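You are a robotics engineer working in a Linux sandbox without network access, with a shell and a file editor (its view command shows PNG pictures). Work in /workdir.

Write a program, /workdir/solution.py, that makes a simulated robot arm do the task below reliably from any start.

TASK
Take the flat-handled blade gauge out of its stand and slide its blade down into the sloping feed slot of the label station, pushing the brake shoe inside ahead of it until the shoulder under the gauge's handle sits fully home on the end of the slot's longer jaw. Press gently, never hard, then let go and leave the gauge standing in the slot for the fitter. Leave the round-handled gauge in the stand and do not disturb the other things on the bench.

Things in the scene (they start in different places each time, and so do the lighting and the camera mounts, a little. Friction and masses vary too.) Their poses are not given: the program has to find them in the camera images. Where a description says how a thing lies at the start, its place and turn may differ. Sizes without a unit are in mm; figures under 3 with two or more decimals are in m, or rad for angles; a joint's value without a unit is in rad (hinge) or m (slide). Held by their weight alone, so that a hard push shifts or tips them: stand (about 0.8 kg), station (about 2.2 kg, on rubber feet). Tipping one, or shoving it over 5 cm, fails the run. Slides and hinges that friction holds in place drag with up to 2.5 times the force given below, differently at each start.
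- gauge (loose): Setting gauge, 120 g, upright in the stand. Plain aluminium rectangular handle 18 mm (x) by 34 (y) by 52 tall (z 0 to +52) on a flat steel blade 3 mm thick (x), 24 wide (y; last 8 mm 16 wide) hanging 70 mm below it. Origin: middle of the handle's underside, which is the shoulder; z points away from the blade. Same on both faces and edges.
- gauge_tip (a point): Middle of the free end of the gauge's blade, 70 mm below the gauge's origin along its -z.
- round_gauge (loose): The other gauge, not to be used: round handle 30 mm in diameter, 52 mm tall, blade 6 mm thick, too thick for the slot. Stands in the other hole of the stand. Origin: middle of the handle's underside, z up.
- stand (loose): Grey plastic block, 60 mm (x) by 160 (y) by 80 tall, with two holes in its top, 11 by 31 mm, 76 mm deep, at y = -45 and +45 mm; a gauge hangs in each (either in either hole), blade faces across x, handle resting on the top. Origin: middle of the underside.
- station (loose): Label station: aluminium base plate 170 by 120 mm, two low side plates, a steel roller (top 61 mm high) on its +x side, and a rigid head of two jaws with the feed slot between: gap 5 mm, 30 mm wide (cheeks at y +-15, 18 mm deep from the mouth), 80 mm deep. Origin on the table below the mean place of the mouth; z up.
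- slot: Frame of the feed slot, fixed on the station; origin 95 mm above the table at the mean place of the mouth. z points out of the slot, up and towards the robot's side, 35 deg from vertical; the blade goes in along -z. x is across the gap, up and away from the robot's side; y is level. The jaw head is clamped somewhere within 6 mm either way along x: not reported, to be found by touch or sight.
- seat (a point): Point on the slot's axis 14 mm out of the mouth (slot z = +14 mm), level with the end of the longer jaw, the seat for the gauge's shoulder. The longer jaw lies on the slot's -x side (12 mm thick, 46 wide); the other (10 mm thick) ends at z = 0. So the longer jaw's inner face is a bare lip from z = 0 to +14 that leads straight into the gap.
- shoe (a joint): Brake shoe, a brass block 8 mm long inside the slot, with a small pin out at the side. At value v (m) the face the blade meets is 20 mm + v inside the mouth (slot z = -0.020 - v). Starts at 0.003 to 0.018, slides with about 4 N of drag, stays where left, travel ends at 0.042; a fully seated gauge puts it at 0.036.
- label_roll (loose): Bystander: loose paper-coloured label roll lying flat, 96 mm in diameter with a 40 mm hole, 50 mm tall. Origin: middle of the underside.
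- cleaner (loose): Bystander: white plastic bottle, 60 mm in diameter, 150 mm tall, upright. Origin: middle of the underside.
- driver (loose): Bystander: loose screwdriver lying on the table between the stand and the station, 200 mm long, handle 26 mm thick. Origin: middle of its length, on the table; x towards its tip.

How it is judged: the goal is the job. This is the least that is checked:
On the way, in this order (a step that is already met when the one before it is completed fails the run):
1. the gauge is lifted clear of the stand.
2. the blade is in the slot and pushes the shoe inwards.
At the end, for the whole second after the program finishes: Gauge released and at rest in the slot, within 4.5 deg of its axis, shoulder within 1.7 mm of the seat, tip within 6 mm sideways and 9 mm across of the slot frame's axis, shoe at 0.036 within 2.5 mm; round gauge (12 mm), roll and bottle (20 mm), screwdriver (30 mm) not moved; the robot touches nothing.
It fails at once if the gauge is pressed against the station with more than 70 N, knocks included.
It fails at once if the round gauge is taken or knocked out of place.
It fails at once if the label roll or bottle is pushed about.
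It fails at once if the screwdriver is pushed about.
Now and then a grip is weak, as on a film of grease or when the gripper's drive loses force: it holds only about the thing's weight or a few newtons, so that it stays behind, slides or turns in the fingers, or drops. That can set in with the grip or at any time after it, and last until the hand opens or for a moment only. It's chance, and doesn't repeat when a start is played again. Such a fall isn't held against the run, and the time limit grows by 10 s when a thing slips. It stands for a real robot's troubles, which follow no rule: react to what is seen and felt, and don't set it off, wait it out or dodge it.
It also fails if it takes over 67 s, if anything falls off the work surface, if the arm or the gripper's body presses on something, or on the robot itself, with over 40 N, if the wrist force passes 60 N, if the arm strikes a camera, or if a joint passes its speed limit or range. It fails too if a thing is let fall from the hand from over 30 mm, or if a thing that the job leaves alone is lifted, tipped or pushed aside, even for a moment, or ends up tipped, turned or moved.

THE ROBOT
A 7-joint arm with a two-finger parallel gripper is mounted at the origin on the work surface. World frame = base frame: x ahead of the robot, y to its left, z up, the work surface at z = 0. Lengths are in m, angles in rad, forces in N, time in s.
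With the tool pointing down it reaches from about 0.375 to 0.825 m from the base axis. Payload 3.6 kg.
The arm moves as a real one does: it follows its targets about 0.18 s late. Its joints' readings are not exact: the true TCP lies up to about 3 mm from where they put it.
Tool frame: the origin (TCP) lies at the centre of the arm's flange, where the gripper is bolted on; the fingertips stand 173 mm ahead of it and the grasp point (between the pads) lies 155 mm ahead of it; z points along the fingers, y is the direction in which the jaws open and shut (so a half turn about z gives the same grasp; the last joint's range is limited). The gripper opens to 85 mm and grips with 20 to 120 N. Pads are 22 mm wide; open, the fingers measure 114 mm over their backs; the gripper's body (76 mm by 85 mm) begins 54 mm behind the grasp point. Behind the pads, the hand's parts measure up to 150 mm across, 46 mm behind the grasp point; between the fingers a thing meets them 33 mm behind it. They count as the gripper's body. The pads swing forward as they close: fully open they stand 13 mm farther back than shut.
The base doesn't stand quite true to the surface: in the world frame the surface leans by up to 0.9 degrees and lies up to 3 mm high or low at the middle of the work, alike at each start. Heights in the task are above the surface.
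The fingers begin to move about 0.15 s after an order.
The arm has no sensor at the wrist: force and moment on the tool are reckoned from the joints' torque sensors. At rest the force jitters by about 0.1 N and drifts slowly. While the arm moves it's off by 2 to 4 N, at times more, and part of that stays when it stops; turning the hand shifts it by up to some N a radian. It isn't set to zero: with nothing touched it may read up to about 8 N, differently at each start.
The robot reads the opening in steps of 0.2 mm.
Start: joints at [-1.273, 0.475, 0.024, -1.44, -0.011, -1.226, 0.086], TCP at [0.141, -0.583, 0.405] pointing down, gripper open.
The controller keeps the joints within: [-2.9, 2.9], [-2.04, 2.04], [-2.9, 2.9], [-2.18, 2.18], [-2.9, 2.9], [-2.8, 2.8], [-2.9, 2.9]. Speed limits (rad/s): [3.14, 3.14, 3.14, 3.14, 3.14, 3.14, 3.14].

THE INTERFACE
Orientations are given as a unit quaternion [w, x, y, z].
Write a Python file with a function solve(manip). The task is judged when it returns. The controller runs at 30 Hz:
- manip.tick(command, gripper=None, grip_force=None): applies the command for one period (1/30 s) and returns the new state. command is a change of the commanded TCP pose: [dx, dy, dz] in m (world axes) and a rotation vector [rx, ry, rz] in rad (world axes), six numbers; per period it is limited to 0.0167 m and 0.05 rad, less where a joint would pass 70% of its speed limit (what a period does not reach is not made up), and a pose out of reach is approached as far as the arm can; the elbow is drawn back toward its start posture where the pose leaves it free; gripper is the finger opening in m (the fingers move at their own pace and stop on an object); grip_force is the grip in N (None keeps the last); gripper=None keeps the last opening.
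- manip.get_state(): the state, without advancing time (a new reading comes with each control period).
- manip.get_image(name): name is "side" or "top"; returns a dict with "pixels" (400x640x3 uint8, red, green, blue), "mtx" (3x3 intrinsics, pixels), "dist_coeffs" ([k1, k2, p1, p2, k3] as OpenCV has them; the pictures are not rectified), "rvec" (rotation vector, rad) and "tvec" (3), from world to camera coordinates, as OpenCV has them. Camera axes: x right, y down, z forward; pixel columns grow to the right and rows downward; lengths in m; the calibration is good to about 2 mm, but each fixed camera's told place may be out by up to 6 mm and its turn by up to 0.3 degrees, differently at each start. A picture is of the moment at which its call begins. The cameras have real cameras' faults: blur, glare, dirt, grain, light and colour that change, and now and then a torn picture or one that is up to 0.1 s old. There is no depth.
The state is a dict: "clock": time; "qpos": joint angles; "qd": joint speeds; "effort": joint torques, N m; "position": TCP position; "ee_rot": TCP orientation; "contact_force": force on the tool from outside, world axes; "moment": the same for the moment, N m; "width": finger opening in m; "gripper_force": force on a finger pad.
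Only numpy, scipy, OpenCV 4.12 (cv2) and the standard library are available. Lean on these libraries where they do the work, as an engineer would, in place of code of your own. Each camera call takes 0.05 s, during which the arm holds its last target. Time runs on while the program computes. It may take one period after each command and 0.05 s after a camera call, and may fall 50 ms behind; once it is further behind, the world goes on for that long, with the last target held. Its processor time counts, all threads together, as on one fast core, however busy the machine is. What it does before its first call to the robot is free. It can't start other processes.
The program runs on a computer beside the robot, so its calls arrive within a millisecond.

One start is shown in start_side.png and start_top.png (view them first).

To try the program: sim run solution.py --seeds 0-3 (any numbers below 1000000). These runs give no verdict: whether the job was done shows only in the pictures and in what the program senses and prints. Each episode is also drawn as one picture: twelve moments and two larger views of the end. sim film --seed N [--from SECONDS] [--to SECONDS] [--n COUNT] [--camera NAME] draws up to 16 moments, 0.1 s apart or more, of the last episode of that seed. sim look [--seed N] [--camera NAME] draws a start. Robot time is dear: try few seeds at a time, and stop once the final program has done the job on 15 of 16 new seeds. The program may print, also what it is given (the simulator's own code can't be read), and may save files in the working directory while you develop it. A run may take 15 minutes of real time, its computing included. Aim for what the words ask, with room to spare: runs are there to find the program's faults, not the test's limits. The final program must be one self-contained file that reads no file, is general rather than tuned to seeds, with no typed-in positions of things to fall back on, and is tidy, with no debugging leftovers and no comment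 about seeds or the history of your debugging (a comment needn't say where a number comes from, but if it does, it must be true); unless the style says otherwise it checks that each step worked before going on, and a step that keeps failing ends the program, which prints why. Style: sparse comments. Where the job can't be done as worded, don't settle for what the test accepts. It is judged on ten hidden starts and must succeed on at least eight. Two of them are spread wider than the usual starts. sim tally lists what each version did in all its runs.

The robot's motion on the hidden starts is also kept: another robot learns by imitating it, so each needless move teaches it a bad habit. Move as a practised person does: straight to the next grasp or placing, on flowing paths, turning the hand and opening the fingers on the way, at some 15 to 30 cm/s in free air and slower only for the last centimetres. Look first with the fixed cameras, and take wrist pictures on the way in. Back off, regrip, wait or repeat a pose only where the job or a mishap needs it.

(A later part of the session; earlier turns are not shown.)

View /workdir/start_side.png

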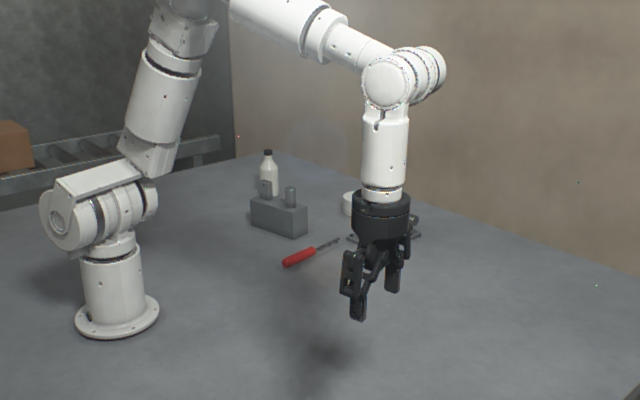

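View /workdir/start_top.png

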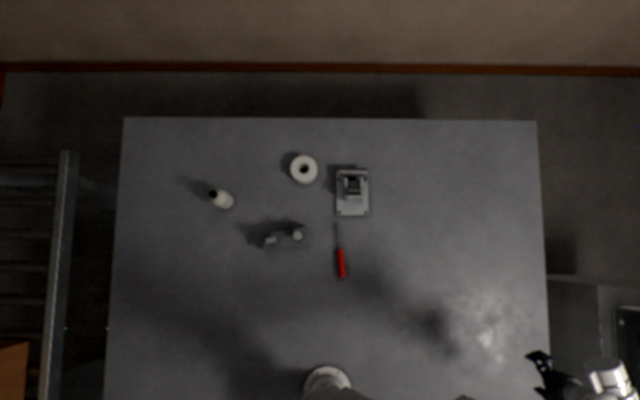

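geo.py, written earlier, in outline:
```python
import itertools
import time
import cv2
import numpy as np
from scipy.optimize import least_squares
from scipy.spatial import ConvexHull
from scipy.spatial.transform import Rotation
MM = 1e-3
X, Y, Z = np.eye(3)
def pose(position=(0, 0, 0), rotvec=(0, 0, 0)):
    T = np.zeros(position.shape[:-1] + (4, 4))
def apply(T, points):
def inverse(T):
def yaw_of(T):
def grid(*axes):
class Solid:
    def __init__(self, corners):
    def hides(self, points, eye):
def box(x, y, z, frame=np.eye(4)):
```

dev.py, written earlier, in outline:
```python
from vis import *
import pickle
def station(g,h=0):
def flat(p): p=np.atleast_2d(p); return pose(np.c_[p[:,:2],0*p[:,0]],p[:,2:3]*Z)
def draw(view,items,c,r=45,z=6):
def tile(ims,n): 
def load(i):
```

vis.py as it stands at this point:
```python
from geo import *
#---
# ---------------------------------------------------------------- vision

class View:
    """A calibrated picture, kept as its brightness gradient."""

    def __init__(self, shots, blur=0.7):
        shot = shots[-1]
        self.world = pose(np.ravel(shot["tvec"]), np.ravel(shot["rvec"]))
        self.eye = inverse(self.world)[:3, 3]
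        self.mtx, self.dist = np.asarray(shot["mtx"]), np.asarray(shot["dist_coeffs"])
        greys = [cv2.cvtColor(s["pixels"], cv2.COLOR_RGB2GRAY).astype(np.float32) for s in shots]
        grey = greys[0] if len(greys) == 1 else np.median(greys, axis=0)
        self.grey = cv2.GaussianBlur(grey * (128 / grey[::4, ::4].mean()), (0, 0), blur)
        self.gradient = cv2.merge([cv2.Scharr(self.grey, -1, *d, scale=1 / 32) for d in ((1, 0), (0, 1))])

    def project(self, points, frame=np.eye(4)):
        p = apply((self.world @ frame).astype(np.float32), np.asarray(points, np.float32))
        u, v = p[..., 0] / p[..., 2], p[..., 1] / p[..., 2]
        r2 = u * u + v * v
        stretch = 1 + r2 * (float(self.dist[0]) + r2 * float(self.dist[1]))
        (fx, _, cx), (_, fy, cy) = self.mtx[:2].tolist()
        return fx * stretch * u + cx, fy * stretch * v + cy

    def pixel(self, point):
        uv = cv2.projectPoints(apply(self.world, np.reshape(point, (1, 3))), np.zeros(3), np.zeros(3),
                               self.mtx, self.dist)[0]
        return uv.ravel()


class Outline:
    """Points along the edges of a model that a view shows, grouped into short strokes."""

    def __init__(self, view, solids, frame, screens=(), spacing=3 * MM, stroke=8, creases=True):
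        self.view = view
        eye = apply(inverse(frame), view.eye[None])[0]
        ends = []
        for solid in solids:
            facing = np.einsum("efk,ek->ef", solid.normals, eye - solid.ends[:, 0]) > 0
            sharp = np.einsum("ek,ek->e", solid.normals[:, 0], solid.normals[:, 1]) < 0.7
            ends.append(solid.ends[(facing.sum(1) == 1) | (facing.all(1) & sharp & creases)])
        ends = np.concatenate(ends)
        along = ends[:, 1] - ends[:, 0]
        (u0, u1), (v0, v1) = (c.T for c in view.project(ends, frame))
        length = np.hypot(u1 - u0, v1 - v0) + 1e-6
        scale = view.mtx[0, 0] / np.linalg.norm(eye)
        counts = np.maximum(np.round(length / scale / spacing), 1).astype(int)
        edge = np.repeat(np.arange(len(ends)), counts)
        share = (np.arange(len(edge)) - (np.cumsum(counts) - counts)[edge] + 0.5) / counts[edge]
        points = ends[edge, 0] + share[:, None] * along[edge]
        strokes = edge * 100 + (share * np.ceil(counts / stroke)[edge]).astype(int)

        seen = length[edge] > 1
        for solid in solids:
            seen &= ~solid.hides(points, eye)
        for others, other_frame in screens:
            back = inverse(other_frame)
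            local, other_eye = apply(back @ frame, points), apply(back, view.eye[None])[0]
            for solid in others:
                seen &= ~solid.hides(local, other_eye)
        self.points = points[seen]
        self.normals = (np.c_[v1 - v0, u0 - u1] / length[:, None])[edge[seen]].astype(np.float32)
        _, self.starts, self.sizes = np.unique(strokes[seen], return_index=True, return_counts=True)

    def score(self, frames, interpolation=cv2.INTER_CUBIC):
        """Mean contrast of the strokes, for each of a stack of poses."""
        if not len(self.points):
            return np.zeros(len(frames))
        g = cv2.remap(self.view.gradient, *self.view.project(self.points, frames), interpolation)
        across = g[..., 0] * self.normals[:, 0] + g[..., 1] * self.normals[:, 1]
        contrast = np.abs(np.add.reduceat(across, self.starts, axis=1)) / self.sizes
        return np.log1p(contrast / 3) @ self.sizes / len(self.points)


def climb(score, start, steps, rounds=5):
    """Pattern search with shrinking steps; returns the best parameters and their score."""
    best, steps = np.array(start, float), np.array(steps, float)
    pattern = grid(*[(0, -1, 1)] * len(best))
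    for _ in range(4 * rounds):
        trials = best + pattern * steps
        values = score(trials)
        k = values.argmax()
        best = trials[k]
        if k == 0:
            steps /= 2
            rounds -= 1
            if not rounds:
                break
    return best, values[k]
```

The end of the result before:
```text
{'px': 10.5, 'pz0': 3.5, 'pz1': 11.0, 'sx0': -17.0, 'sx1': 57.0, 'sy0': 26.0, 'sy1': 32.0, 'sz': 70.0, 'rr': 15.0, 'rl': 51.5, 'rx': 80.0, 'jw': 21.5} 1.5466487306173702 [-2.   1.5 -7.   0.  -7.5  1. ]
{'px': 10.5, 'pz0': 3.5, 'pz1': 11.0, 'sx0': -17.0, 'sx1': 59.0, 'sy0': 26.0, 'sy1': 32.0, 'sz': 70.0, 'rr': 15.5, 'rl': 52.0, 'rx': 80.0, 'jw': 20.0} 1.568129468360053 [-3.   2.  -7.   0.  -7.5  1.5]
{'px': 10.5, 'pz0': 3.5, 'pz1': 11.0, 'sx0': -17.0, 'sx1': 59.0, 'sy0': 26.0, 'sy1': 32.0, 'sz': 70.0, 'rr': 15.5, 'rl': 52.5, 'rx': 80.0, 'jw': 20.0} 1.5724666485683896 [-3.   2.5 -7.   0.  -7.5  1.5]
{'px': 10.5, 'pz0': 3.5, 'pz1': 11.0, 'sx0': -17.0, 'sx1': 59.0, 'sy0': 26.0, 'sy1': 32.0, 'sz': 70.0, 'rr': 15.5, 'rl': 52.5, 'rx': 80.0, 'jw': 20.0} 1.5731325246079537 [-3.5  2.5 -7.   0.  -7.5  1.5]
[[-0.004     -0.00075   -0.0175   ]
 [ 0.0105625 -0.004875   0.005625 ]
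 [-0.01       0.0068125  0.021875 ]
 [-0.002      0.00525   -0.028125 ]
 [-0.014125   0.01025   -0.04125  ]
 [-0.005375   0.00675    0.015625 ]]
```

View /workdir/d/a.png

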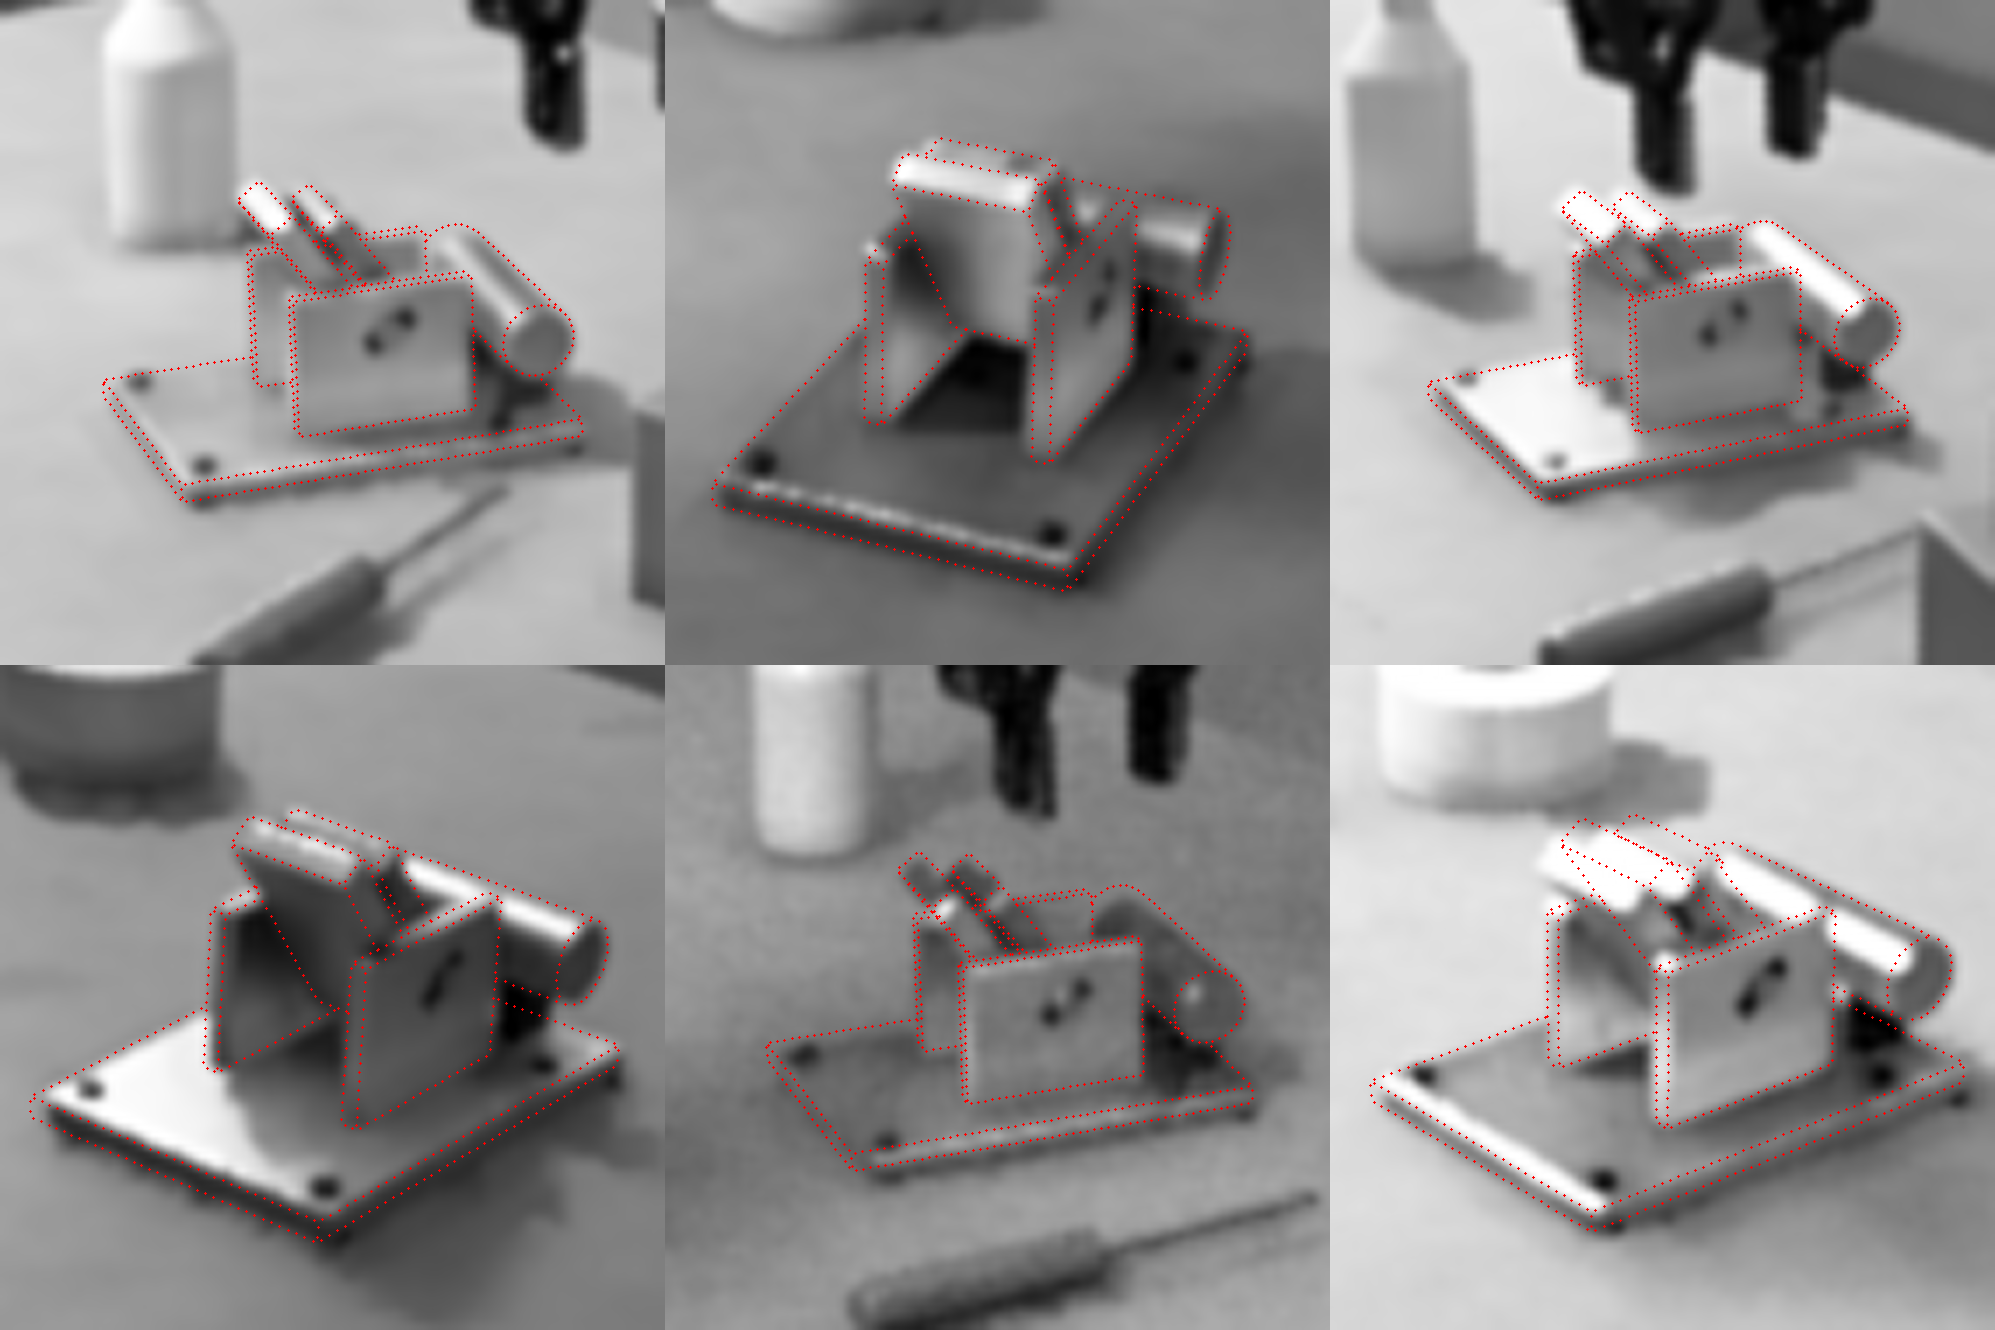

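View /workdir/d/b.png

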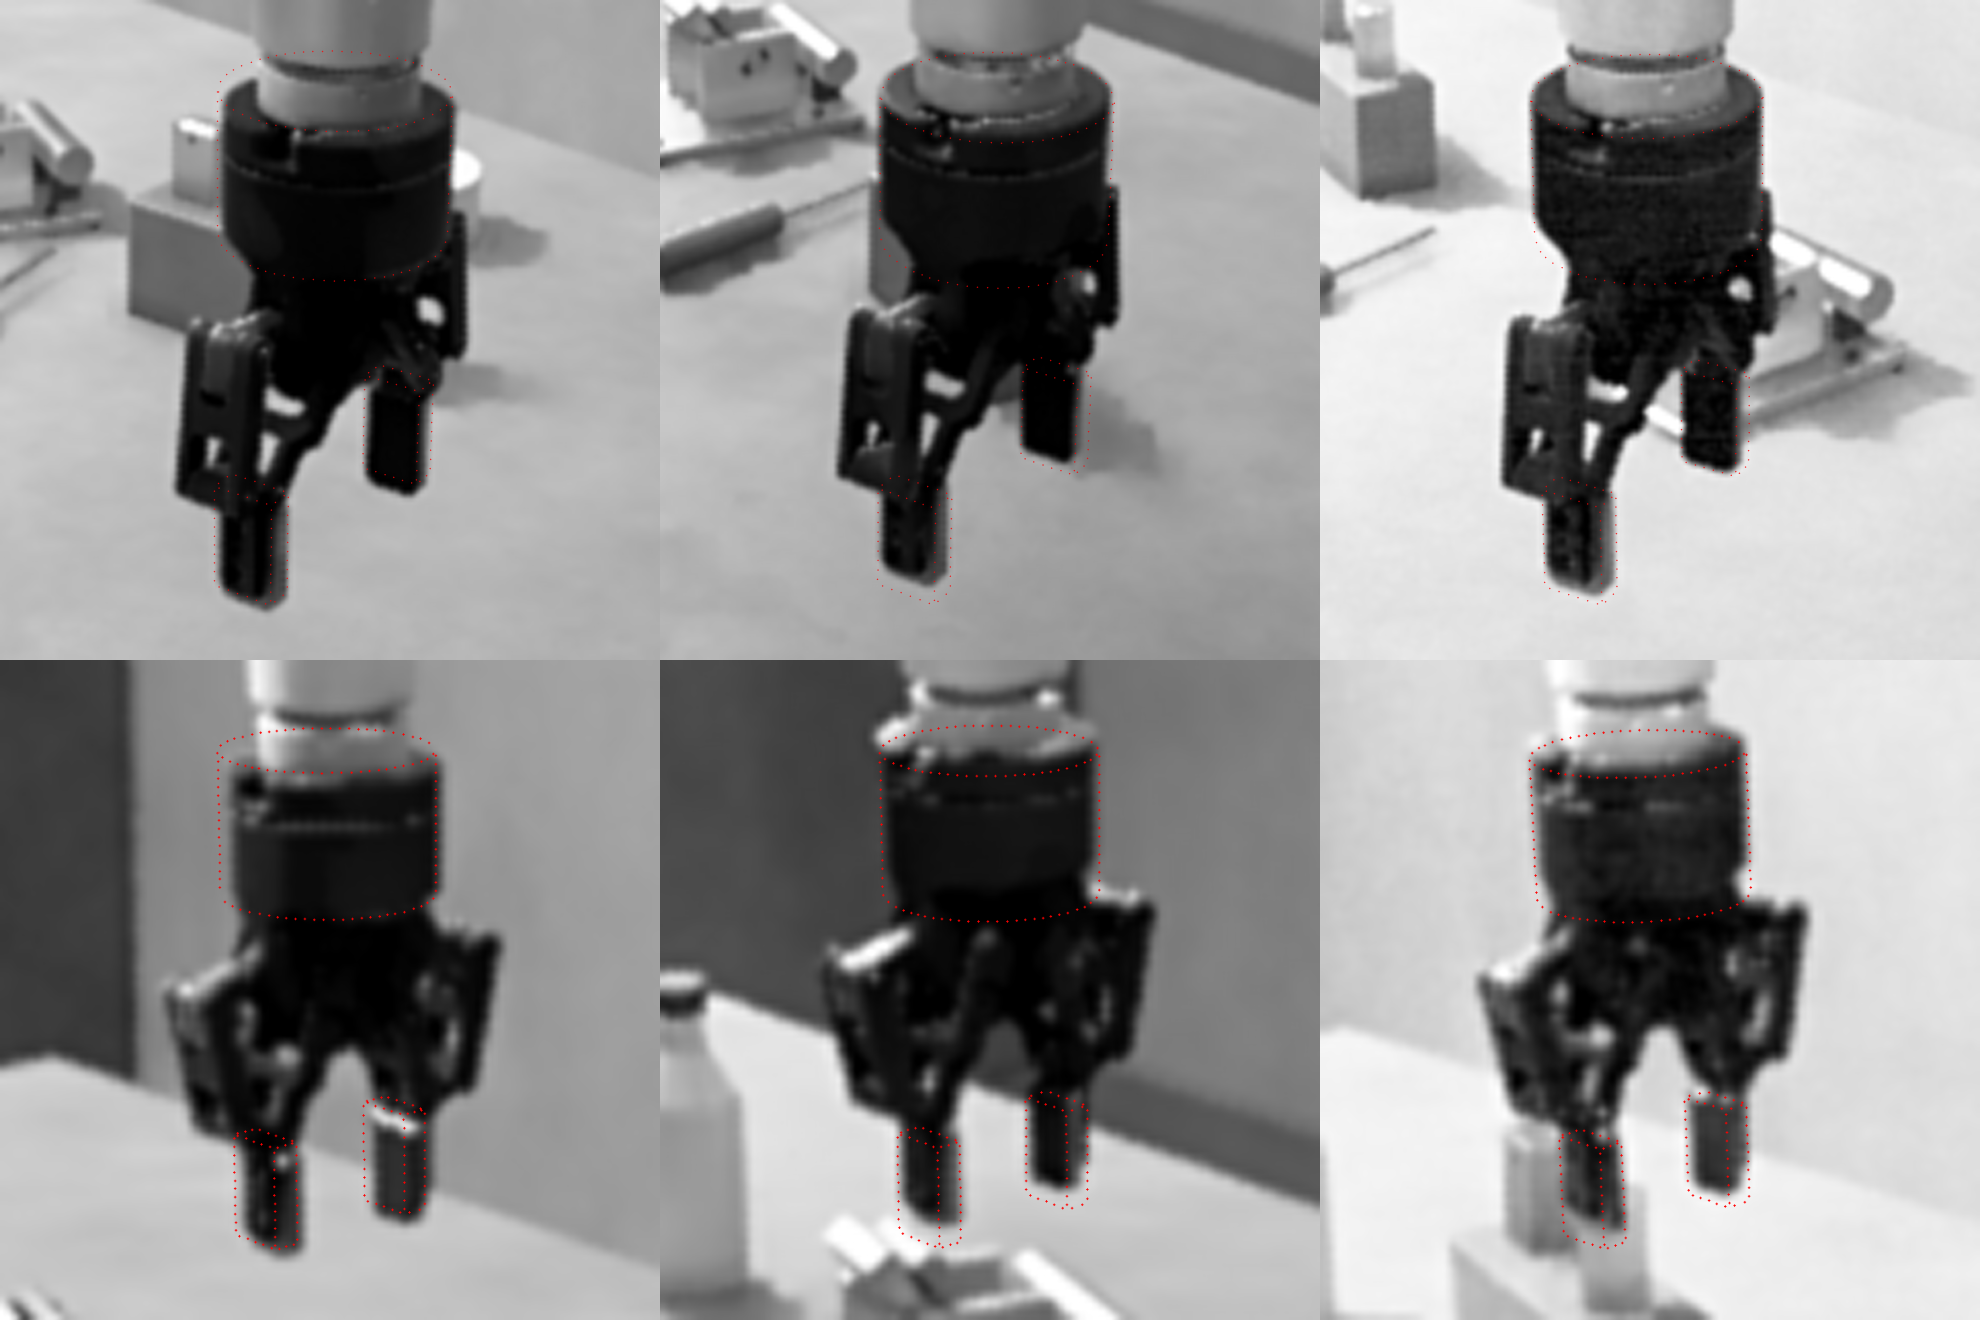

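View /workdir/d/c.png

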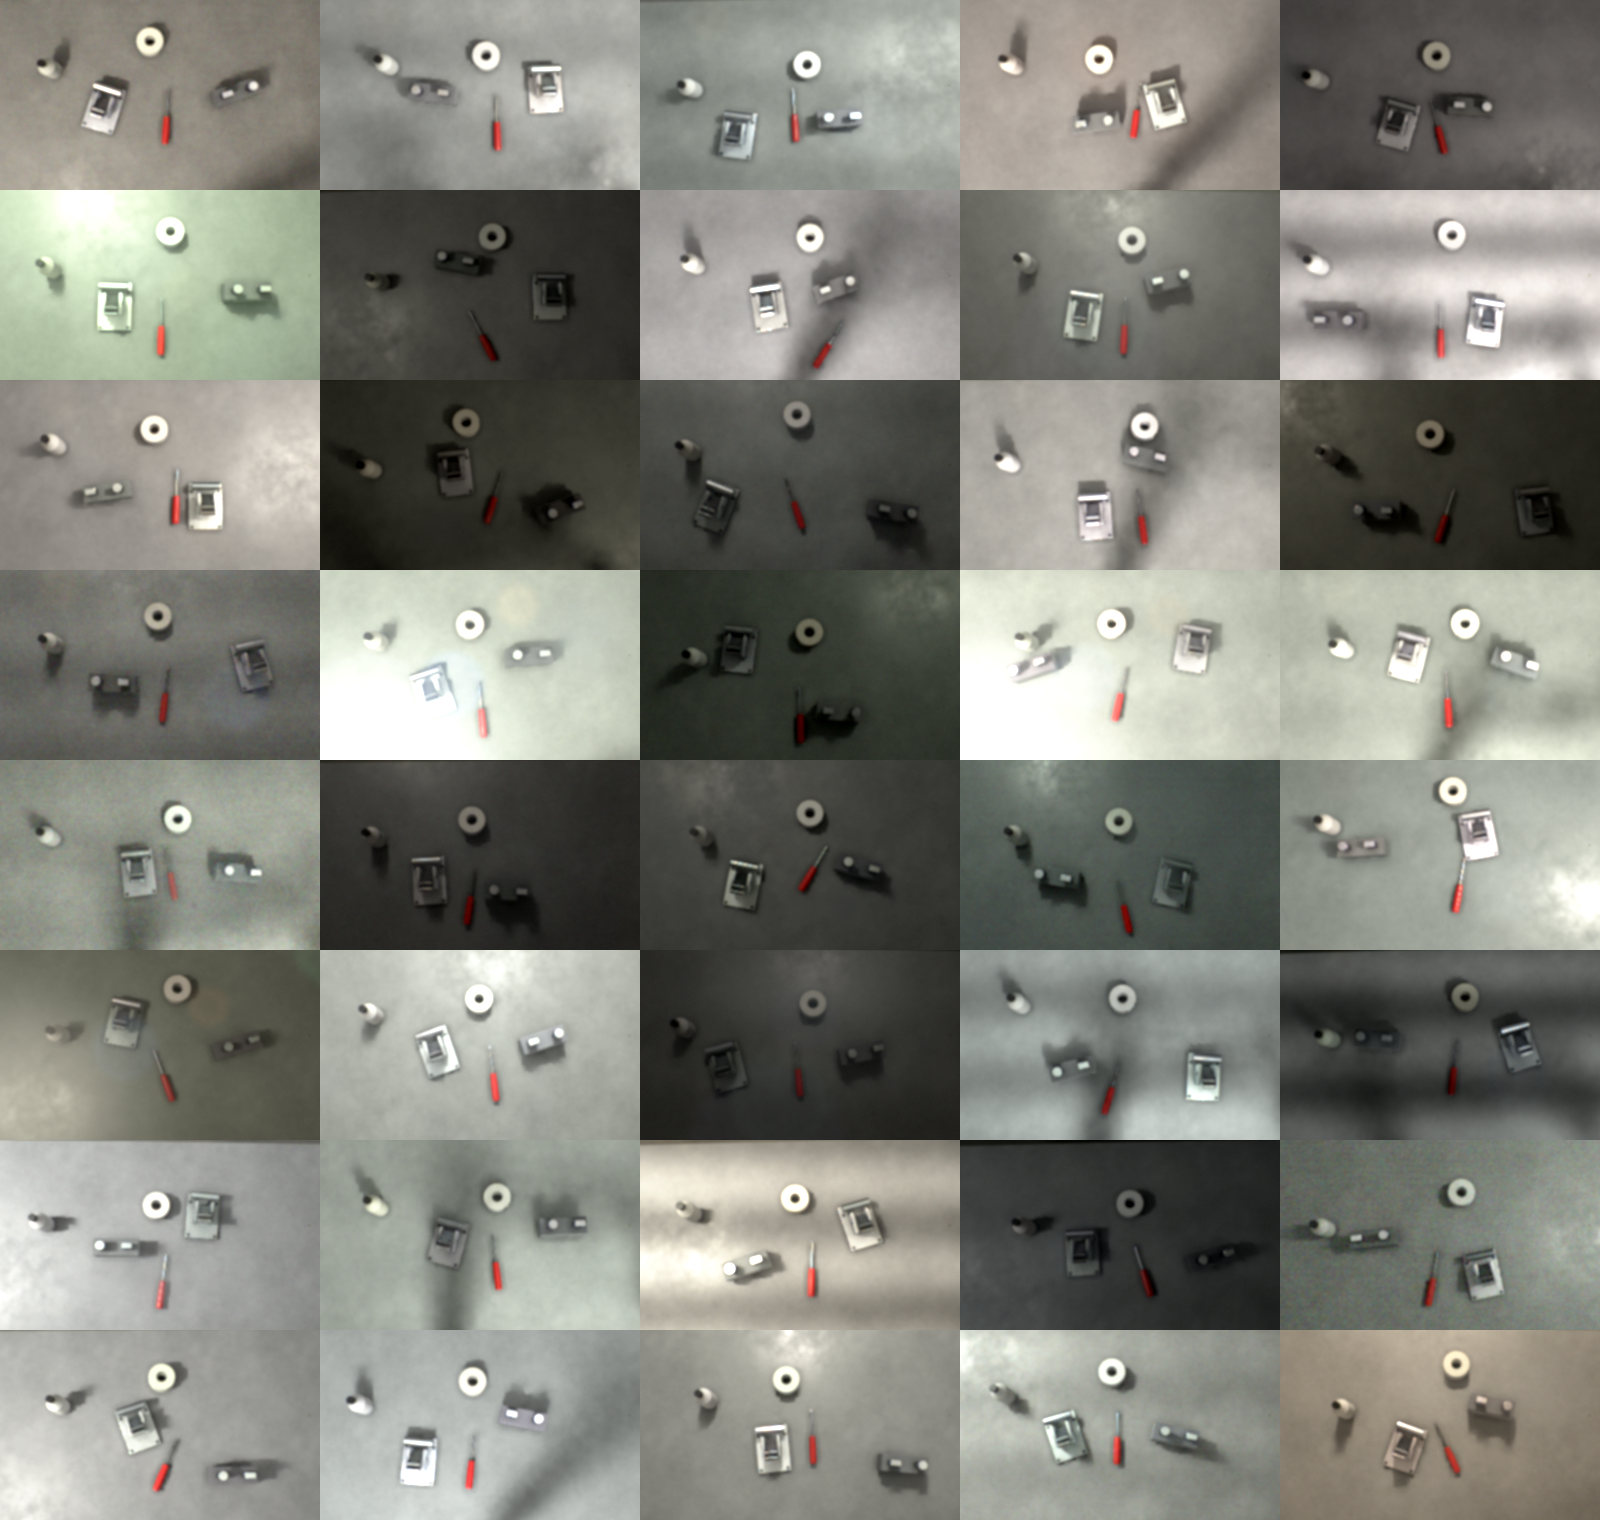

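```bash
cd /workdir; cat > models.py <<'E'
from geo import *
#---
# ---------------------------------------------------------------- the things (solids in mm)

SLOT = pose([0, 0, 95 * MM], np.radians([0, -35, 0]))
SEAT, LIP, BLADE, BLADE_STEP, HANDLE = 14 * MM, -2.5 * MM, 70 * MM, 8 * MM, 52 * MM
STAND_HEIGHT, HOLE_PITCH = 80 * MM, 90 * MM

PLATE = box((-74.5, 95.5), (-60, 60), (3.5, 11))
SIDE_PLATES = [box((-17, 59), y, (11, 70)) for y in ((26, 32), (-32, -26))]
ROLLER = cylinder(15.5, (-52, 52), pose([80 * MM, 0, 45.5 * MM], [np.pi / 2, 0, 0]))
JAWS = [box((-14.5, -2.5), (-23, 23), (-80, 14), SLOT), box((2.5, 12.5), (-20, 20), (-80, 0), SLOT)]
STATION = [PLATE, *SIDE_PLATES, ROLLER]

GRIP_HANDLE = box((-9, 9), (-17, 17), (0, 52))
GAUGE = [GRIP_HANDLE, box((-1.5, 1.5), (-12, 12), (-62, 0)), box((-1.5, 1.5), (-8, 8), (-70, -62))]

# The stand's frame is put at the flat gauge's hole, with the round gauge on its +y side.
BLOCK = box((-30, 30), (-35, 125), (-80, 0))
ROUND_HANDLE = cylinder(15, (0, 52), pose([0, HOLE_PITCH, 0]))
STAND = [BLOCK, GRIP_HANDLE, ROUND_HANDLE]

# Patches that are lighter (+) or darker (-) than their surroundings from above; the size is a weight.
FLAT_TOP = box((-9, 9), (-17, 17), (51.5, 52))
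ROUND_TOP = cylinder(15, (51.5, 52), sides=12)
STAND_MARKS = [(FLAT_TOP, 3), (cylinder(15, (51.5, 52), pose([0, HOLE_PITCH, 0]), 12), 3),
               (box((-30, 30), (-35, 125), (-0.5, 0)), -0.5)]
STATION_MARKS = [(box((-72, 93), (-57.5, 57.5), (10.5, 11)), 1),
                 (box((12, 12.5), (-21, 21), (-60, 0), SLOT), -1),
                 (box((73, 87), (-50, 50), (60, 60.5)), 1),
                 *[(cylinder(5, (12, 12.5), pose([x * MM, y * MM, 0]), 4), -1) for x, y in ((-63, 48), (-63, -48))]]

E
python - <<'E'
s=open('vis.py').read()
a=s.index('class Outline'); b=s.index('def climb')
s=s[:a]+'''class Outline:
    """Points along the edges of a model that a view shows, grouped into short strokes.

    A part is a solid, or (solid, shade) where it is known to be lighter (+) or darker (-) than its background.
    Screens are (solids, frame) pairs that may hide it.
    """

    def __init__(self, view, parts, frame, screens=(), spacing=3 * MM, stroke=8):
        self.view = view
        parts = [part if isinstance(part, tuple) else (part, 0) for part in parts]
        eye = apply(inverse(frame), view.eye[None])[0]
        ends, shades, centres = [], [], []
        for solid, shade in parts:
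            facing = np.einsum("efk,ek->ef", solid.normals, eye - solid.ends[:, 0]) > 0
            crease = facing.all(1) & (np.prod(solid.normals, axis=1).sum(1) < 0.7) & (shade == 0)
            shown = solid.ends[(facing.sum(1) == 1) | crease]
            ends.extend(shown)
            shades += [shade] * len(shown)
            centres += [solid.ends.mean((0, 1))] * len(shown)
        ends = np.array(ends)
        pixels = np.stack(view.project(ends, frame), -1)
        along = pixels[:, 1] - pixels[:, 0]
        length = np.linalg.norm(along, axis=1) + 1e-6
        normals = along[:, ::-1] * [1, -1] / length[:, None]
        inward = np.stack(view.project(centres, frame), -1) - pixels[:, 0]
        normals[(normals * inward).sum(1) < 0] *= -1

        counts = np.ceil(length * np.linalg.norm(eye) / view.mtx[0, 0] / spacing).astype(int)
        edge = np.repeat(np.arange(len(ends)), counts)
        share = (np.arange(len(edge)) - (np.cumsum(counts) - counts)[edge] + 0.5) / counts[edge]
        points = ends[edge, 0] + share[:, None] * (ends[edge, 1] - ends[edge, 0])
        strokes = edge * 100 + (share * np.ceil(counts / stroke)[edge]).astype(int)
        seen = length[edge] > 1
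        for solids, other in [([solid for solid, _ in parts], frame), *screens]:
            back = inverse(other)
            local, other_eye = apply(back @ frame, points), apply(back, view.eye[None])[0]
            for solid in solids:
                seen &= ~solid.hides(local, other_eye)

        edge, self.points = edge[seen], points[seen]
        self.normals = normals[edge].astype(np.float32)
        _, self.starts, self.sizes = np.unique(strokes[seen], return_index=True, return_counts=True)
        self.shades = np.array(shades)[edge[self.starts]]
        weights = (length / counts)[edge[self.starts]] * self.sizes * np.where(self.shades, np.abs(self.shades), 1)
        self.weights = weights / max(weights.sum(), 1e-9)

    def score(self, frames, interpolation=cv2.INTER_CUBIC):
        """Mean contrast of the strokes, for each of a stack of poses."""
        if not len(self.points):
            return np.zeros(len(frames))
        g = cv2.remap(self.view.gradient, *self.view.project(self.points, frames), interpolation)
        across = g[..., 0] * self.normals[:, 0] + g[..., 1] * self.normals[:, 1]
        contrast = np.add.reduceat(across, self.starts, axis=1) / self.sizes
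        agrees = np.where(contrast * self.shades < 0, -0.5, 1)
        return (agrees * np.log1p(np.abs(contrast) / 3)) @ self.weights


'''+s[b:]
s=s.replace('''    def pixel(self''','''    def on_level(self, pixels, height):
        """World points at the given height that appear at the given pixels."""
        rays = cv2.undistortPoints(np.asarray(pixels, float).reshape(-1, 1, 2), self.mtx, self.dist)[:, 0]
        rays = np.c_[rays, np.ones(len(rays))] @ self.world[:3, :3]
        return self.eye + rays * (height - self.eye[2]) / rays[:, 2:]

    def pixel(self''').replace("from geo","from models")
s+='''

def upright(places, height=0.0):
    """Poses from rows of (x, y, yaw)."""
    places = np.asarray(places)
    return pose(places * [1, 1, 0] + height * Z, places[..., 2:] * Z)


def blobs(view, sigma, shade, height, count):
    """Places on the bench of the strongest light or dark spots of a given size."""
    log = np.log(view.grey + 15)
    response = shade * (cv2.GaussianBlur(log, (0, 0), sigma) - cv2.GaussianBlur(log, (0, 0), 1.6 * sigma))
    rows, columns = np.nonzero((response == cv2.dilate(response, np.ones((7, 7)))) & (response > 0.002))
    order = np.argsort(-response[rows, columns])
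    points = view.on_level(np.c_[columns, rows][order], height)
    within = (points[:, 0] > 0.3) & (points[:, 0] < 0.9) & (np.abs(points[:, 1]) < 0.58)
    return points[within][:count, :2]


def search(view, marks, spots, offsets, yaws, height, keep=3):
    """The best (x, y, yaw) of a marked thing whose origin lies at one of the offsets from one of the spots."""
    found = []
    for yaw in yaws:
        turned = offsets @ pose(rotvec=yaw * Z)[:2, :2].T
        places = np.c_[(spots[:, None] + turned).reshape(-1, 2), np.full(len(spots) * len(offsets), yaw)]
        outline = Outline(view, marks, upright([*view.eye[:2], yaw], height), spacing=12 * MM, stroke=3)
        values = outline.score(upright(places, height), cv2.INTER_LINEAR)
        found.append((values.max(), places[values.argmax()]))
    refined = []
    for _, place in sorted(found, key=lambda f: -f[0])[:keep]:
        outline = Outline(view, marks, upright(place, height), spacing=5 * MM, stroke=5)
        refined.append(climb(lambda q: outline.score(upright(q, height)), place, [3 * MM, 3 * MM, 0.04], 4))
    return max(refined, key=lambda f: f[1])


def find_station(top):
    spots = blobs(top, 4.5, -1, 80 * MM, 14)
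    offsets = grid(np.arange(-36, 7, 6), np.arange(-12, 13, 6)) * MM
    place, score = search(top, STATION_MARKS, spots, offsets, np.radians(np.arange(-48, 49, 6)), 0.0)
    return upright(place), score


def find_stand(top, station):
    """Frames of the stand and of the flat gauge, the score, and the margin by which the handles are told apart."""
    spots = blobs(top, 2.5, 1, STAND_HEIGHT + HANDLE, 60)
    spots = spots[np.linalg.norm(spots - station[:2, 3], axis=1) > 0.1][:30]
    offsets = grid([-3, 0, 3], [-3, 0, 3]) * MM
    yaws = np.radians(np.arange(-60, 61, 5))
    place, score = search(top, STAND_MARKS, spots, offsets, np.r_[yaws, yaws + np.pi], STAND_HEIGHT)
    ends = [place, np.r_[apply(upright(place), HOLE_PITCH * Y[None])[0, :2], place[2] + np.pi]]
    fits = []
    for end in ends:
        for shape in (FLAT_TOP, ROUND_TOP):
            outline = Outline(top, [(shape, 1)], upright(end, STAND_HEIGHT))
            fits.append(climb(lambda q: outline.score(upright(np.c_[q, np.full(len(q), end[2])], STAND_HEIGHT)),
                              end[:2], [2 * MM, 2 * MM], 4))
    margin = (fits[0][1] - fits[1][1]) - (fits[2][1] - fits[3][1])
    flat, other = (fits[0][0], fits[3][0]) if margin > 0 else (fits[2][0], fits[1][0])
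    return upright([*flat, ends[int(margin <= 0)][2]], STAND_HEIGHT), score, abs(margin)
'''
open('vis.py','w').write(s)
E
cat > t4.py <<'E'
from dev import *
sh=load(0)[2][0][3]
ims=[]
for i in list(range(6))+list(range(100,140)):
    top=load(i)[0] if i<6 else View([{**sh,'pixels':cv2.imread(f'd/top{i}.png')[...,::-1].copy()}],.6)
    t=time.process_time(); T,s=find_station(top); t1=time.process_time(); S,s2,m=find_stand(top,T); t2=time.process_time()
    print(i,T[:2,3].round(3),round(np.degrees(yaw_of(T)),1),round(s,2),'|',S[:2,3].round(3),round(np.degrees(yaw_of(S)),1),round(s2,2),round(m,2),round(t1-t,2),round(t2-t1,2))
    ims+=[draw(top,[(Outline(top,STATION_MARKS,T,spacing=.007),T)],T[:3,3]+[0.01,0,.04],r=32,z=3),draw(top,[(Outline(top,STAND_MARKS,S,spacing=.007),S)],apply(S,.045*Y[None])[0],r=32,z=3)]
cv2.imwrite('d/a.png',tile(ims,10))
E
python t4.py
```

View /workdir/d/a.png

```text
0 [0.551 0.203] -18.6 2.0 | [ 0.581 -0.038] -171.4 1.92 0.74 0.05 0.06
1 [ 0.54 -0.31] 17.7 2.05 | [0.661 0.098] -4.1 1.66 0.66 0.05 0.06
2 [0.65  0.172] -16.6 2.04 | [ 0.54 -0.23] -17.7 1.75 0.65 0.05 0.06
3 [ 0.589 -0.287] 4.3 1.4 | [0.581 0.174] 166.7 1.95 0.61 0.05 0.06
4 [0.593 0.136] -18.0 1.88 | [ 0.657 -0.265] -13.9 2.03 0.54 0.05 0.06
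5 [ 0.578 -0.232] -8.9 1.63 | [0.675 0.231] 162.0 1.73 0.72 0.05 0.06
100 [0.558 0.216] -17.1 2.31 | [ 0.607 -0.215] -163.2 2.01 0.64 0.05 0.06
101 [ 0.626 -0.23 ] 2.0 2.02 | [0.614 0.128] -5.9 1.66 0.66 0.05 0.06
102 [0.463 0.234] -7.1 1.68 | [ 0.537 -0.173] 2.9 1.85 0.57 0.05 0.06
103 [ 0.574 -0.156] 14.6 2.08 | [0.512 0.134] -172.9 1.77 0.75 0.05 0.06
104 [0.501 0.163] -15.7 2.07 | [ 0.573 -0.056] 175.9 2.29 0.63 0.05 0.06
105 [0.533 0.173] -1.1 1.55 | [ 0.591 -0.339] 0.6 1.67 0.57 0.05 0.06
106 [ 0.562 -0.242] 0.3 2.2 | [0.686 0.046] -10.4 2.37 0.65 0.05 0.06
107 [0.526 0.119] 8.9 1.95 | [ 0.589 -0.075] -160.3 1.85 0.58 0.05 0.06
108 [0.5   0.142] -8.0 2.4 | [ 0.618 -0.117] -165.6 2.08 0.58 0.05 0.06
109 [ 0.471 -0.152] -9.2 2.01 | [0.495 0.398] 178.6 1.69 0.6 0.05 0.06
110 [ 0.494 -0.155] -0.9 2.02 | [0.553 0.234] -172.1 1.73 0.73 0.05 0.06
111 [0.615 0.097] 6.3 2.08 | [ 0.507 -0.309] 20.0 2.5 0.58 0.05 0.06
112 [0.799 0.044] -49.1 0.81 | [ 0.494 -0.267] 169.4 2.18 0.64 0.05 0.06
113 [0.458 0.097] 4.3 1.83 | [ 0.663 -0.125] -14.1 1.85 0.62 0.05 0.06
114 [ 0.477 -0.331] 6.9 2.04 | [0.491 0.181] -1.3 2.28 0.78 0.05 0.06
115 [0.748 0.021] -23.7 0.67 | [0.55  0.127] -3.0 2.05 0.67 0.05 0.06
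116 [0.509 0.172] 20.0 0.93 | [ 0.643 -0.207] 2.9 1.62 0.68 0.05 0.06
117 [0.666 0.232] -7.1 2.11 | [ 0.456 -0.084] 176.4 1.81 0.82 0.05 0.06
118 [ 0.663 -0.253] -10.3 1.31 | [0.619 0.274] 20.3 0.96 0.48 0.05 0.06
119 [0.637 0.124] -14.8 1.67 | [ 0.602 -0.296] -19.7 1.23 0.21 0.05 0.06
120 [0.541 0.085] 5.4 1.62 | [ 0.545 -0.305] -5.7 1.81 0.65 0.05 0.06
121 [0.517 0.191] 3.4 2.65 | [ 0.485 -0.128] -3.9 2.33 0.66 0.05 0.06
122 [0.502 0.216] -10.6 2.95 | [ 0.558 -0.235] -16.4 2.31 0.65 0.05 0.06
123 [ 0.503 -0.177] -12.6 1.6 | [0.531 0.184] -8.9 2.14 0.65 0.05 0.06
124 [ 0.679 -0.134] 9.7 2.05 | [0.643 0.239] 3.9 1.48 0.54 0.05 0.06
125 [0.688 0.142] -11.7 1.8 | [ 0.622 -0.302] 16.4 1.64 0.64 0.05 0.06
126 [0.586 0.159] 19.1 1.78 | [ 0.616 -0.169] -161.7 1.53 0.73 0.05 0.06
127 [0.493 0.26 ] 13.4 1.07 | [ 0.594 -0.25 ] 11.8 2.06 0.72 0.05 0.06
128 [ 0.485 -0.291] -4.3 2.03 | [0.539 0.126] 12.7 2.05 0.64 0.05 0.06
129 [ 0.597 -0.281] 16.9 2.24 | [0.629 0.181] -4.1 1.92 0.54 0.05 0.06
130 [ 0.674 -0.145] -4.9 1.44 | [0.571 0.117] 0.0 1.88 0.84 0.05 0.06
131 [0.58  0.127] -15.4 0.94 | [ 0.642 -0.322] 1.4 1.84 0.56 0.05 0.06
132 [ 0.642 -0.214] 16.9 1.73 | [0.489 0.232] -155.6 1.21 0.36 0.05 0.06
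133 [0.542 0.144] 3.7 2.02 | [ 0.545 -0.347] 15.6 2.2 0.65 0.05 0.06
134 [ 0.463 -0.15 ] 10.3 1.62 | [0.597 0.281] -173.6 1.99 0.67 0.05 0.06
135 [0.597 0.085] 19.7 1.78 | [ 0.439 -0.284] -0.3 1.92 0.73 0.05 0.06
136 [0.474 0.23 ] -4.9 2.0 | [ 0.642 -0.098] 168.9 1.76 0.76 0.05 0.06
137 [0.522 0.106] 5.4 2.26 | [ 0.479 -0.303] 174.4 1.82 0.63 0.05 0.06
138 [0.568 0.204] 18.0 1.92 | [ 0.565 -0.226] -12.6 1.78 0.63 0.05 0.06
139 [0.528 0.137] -19.1 2.03 | [ 0.688 -0.13 ] 166.7 1.8 0.58 0.05 0.06
```

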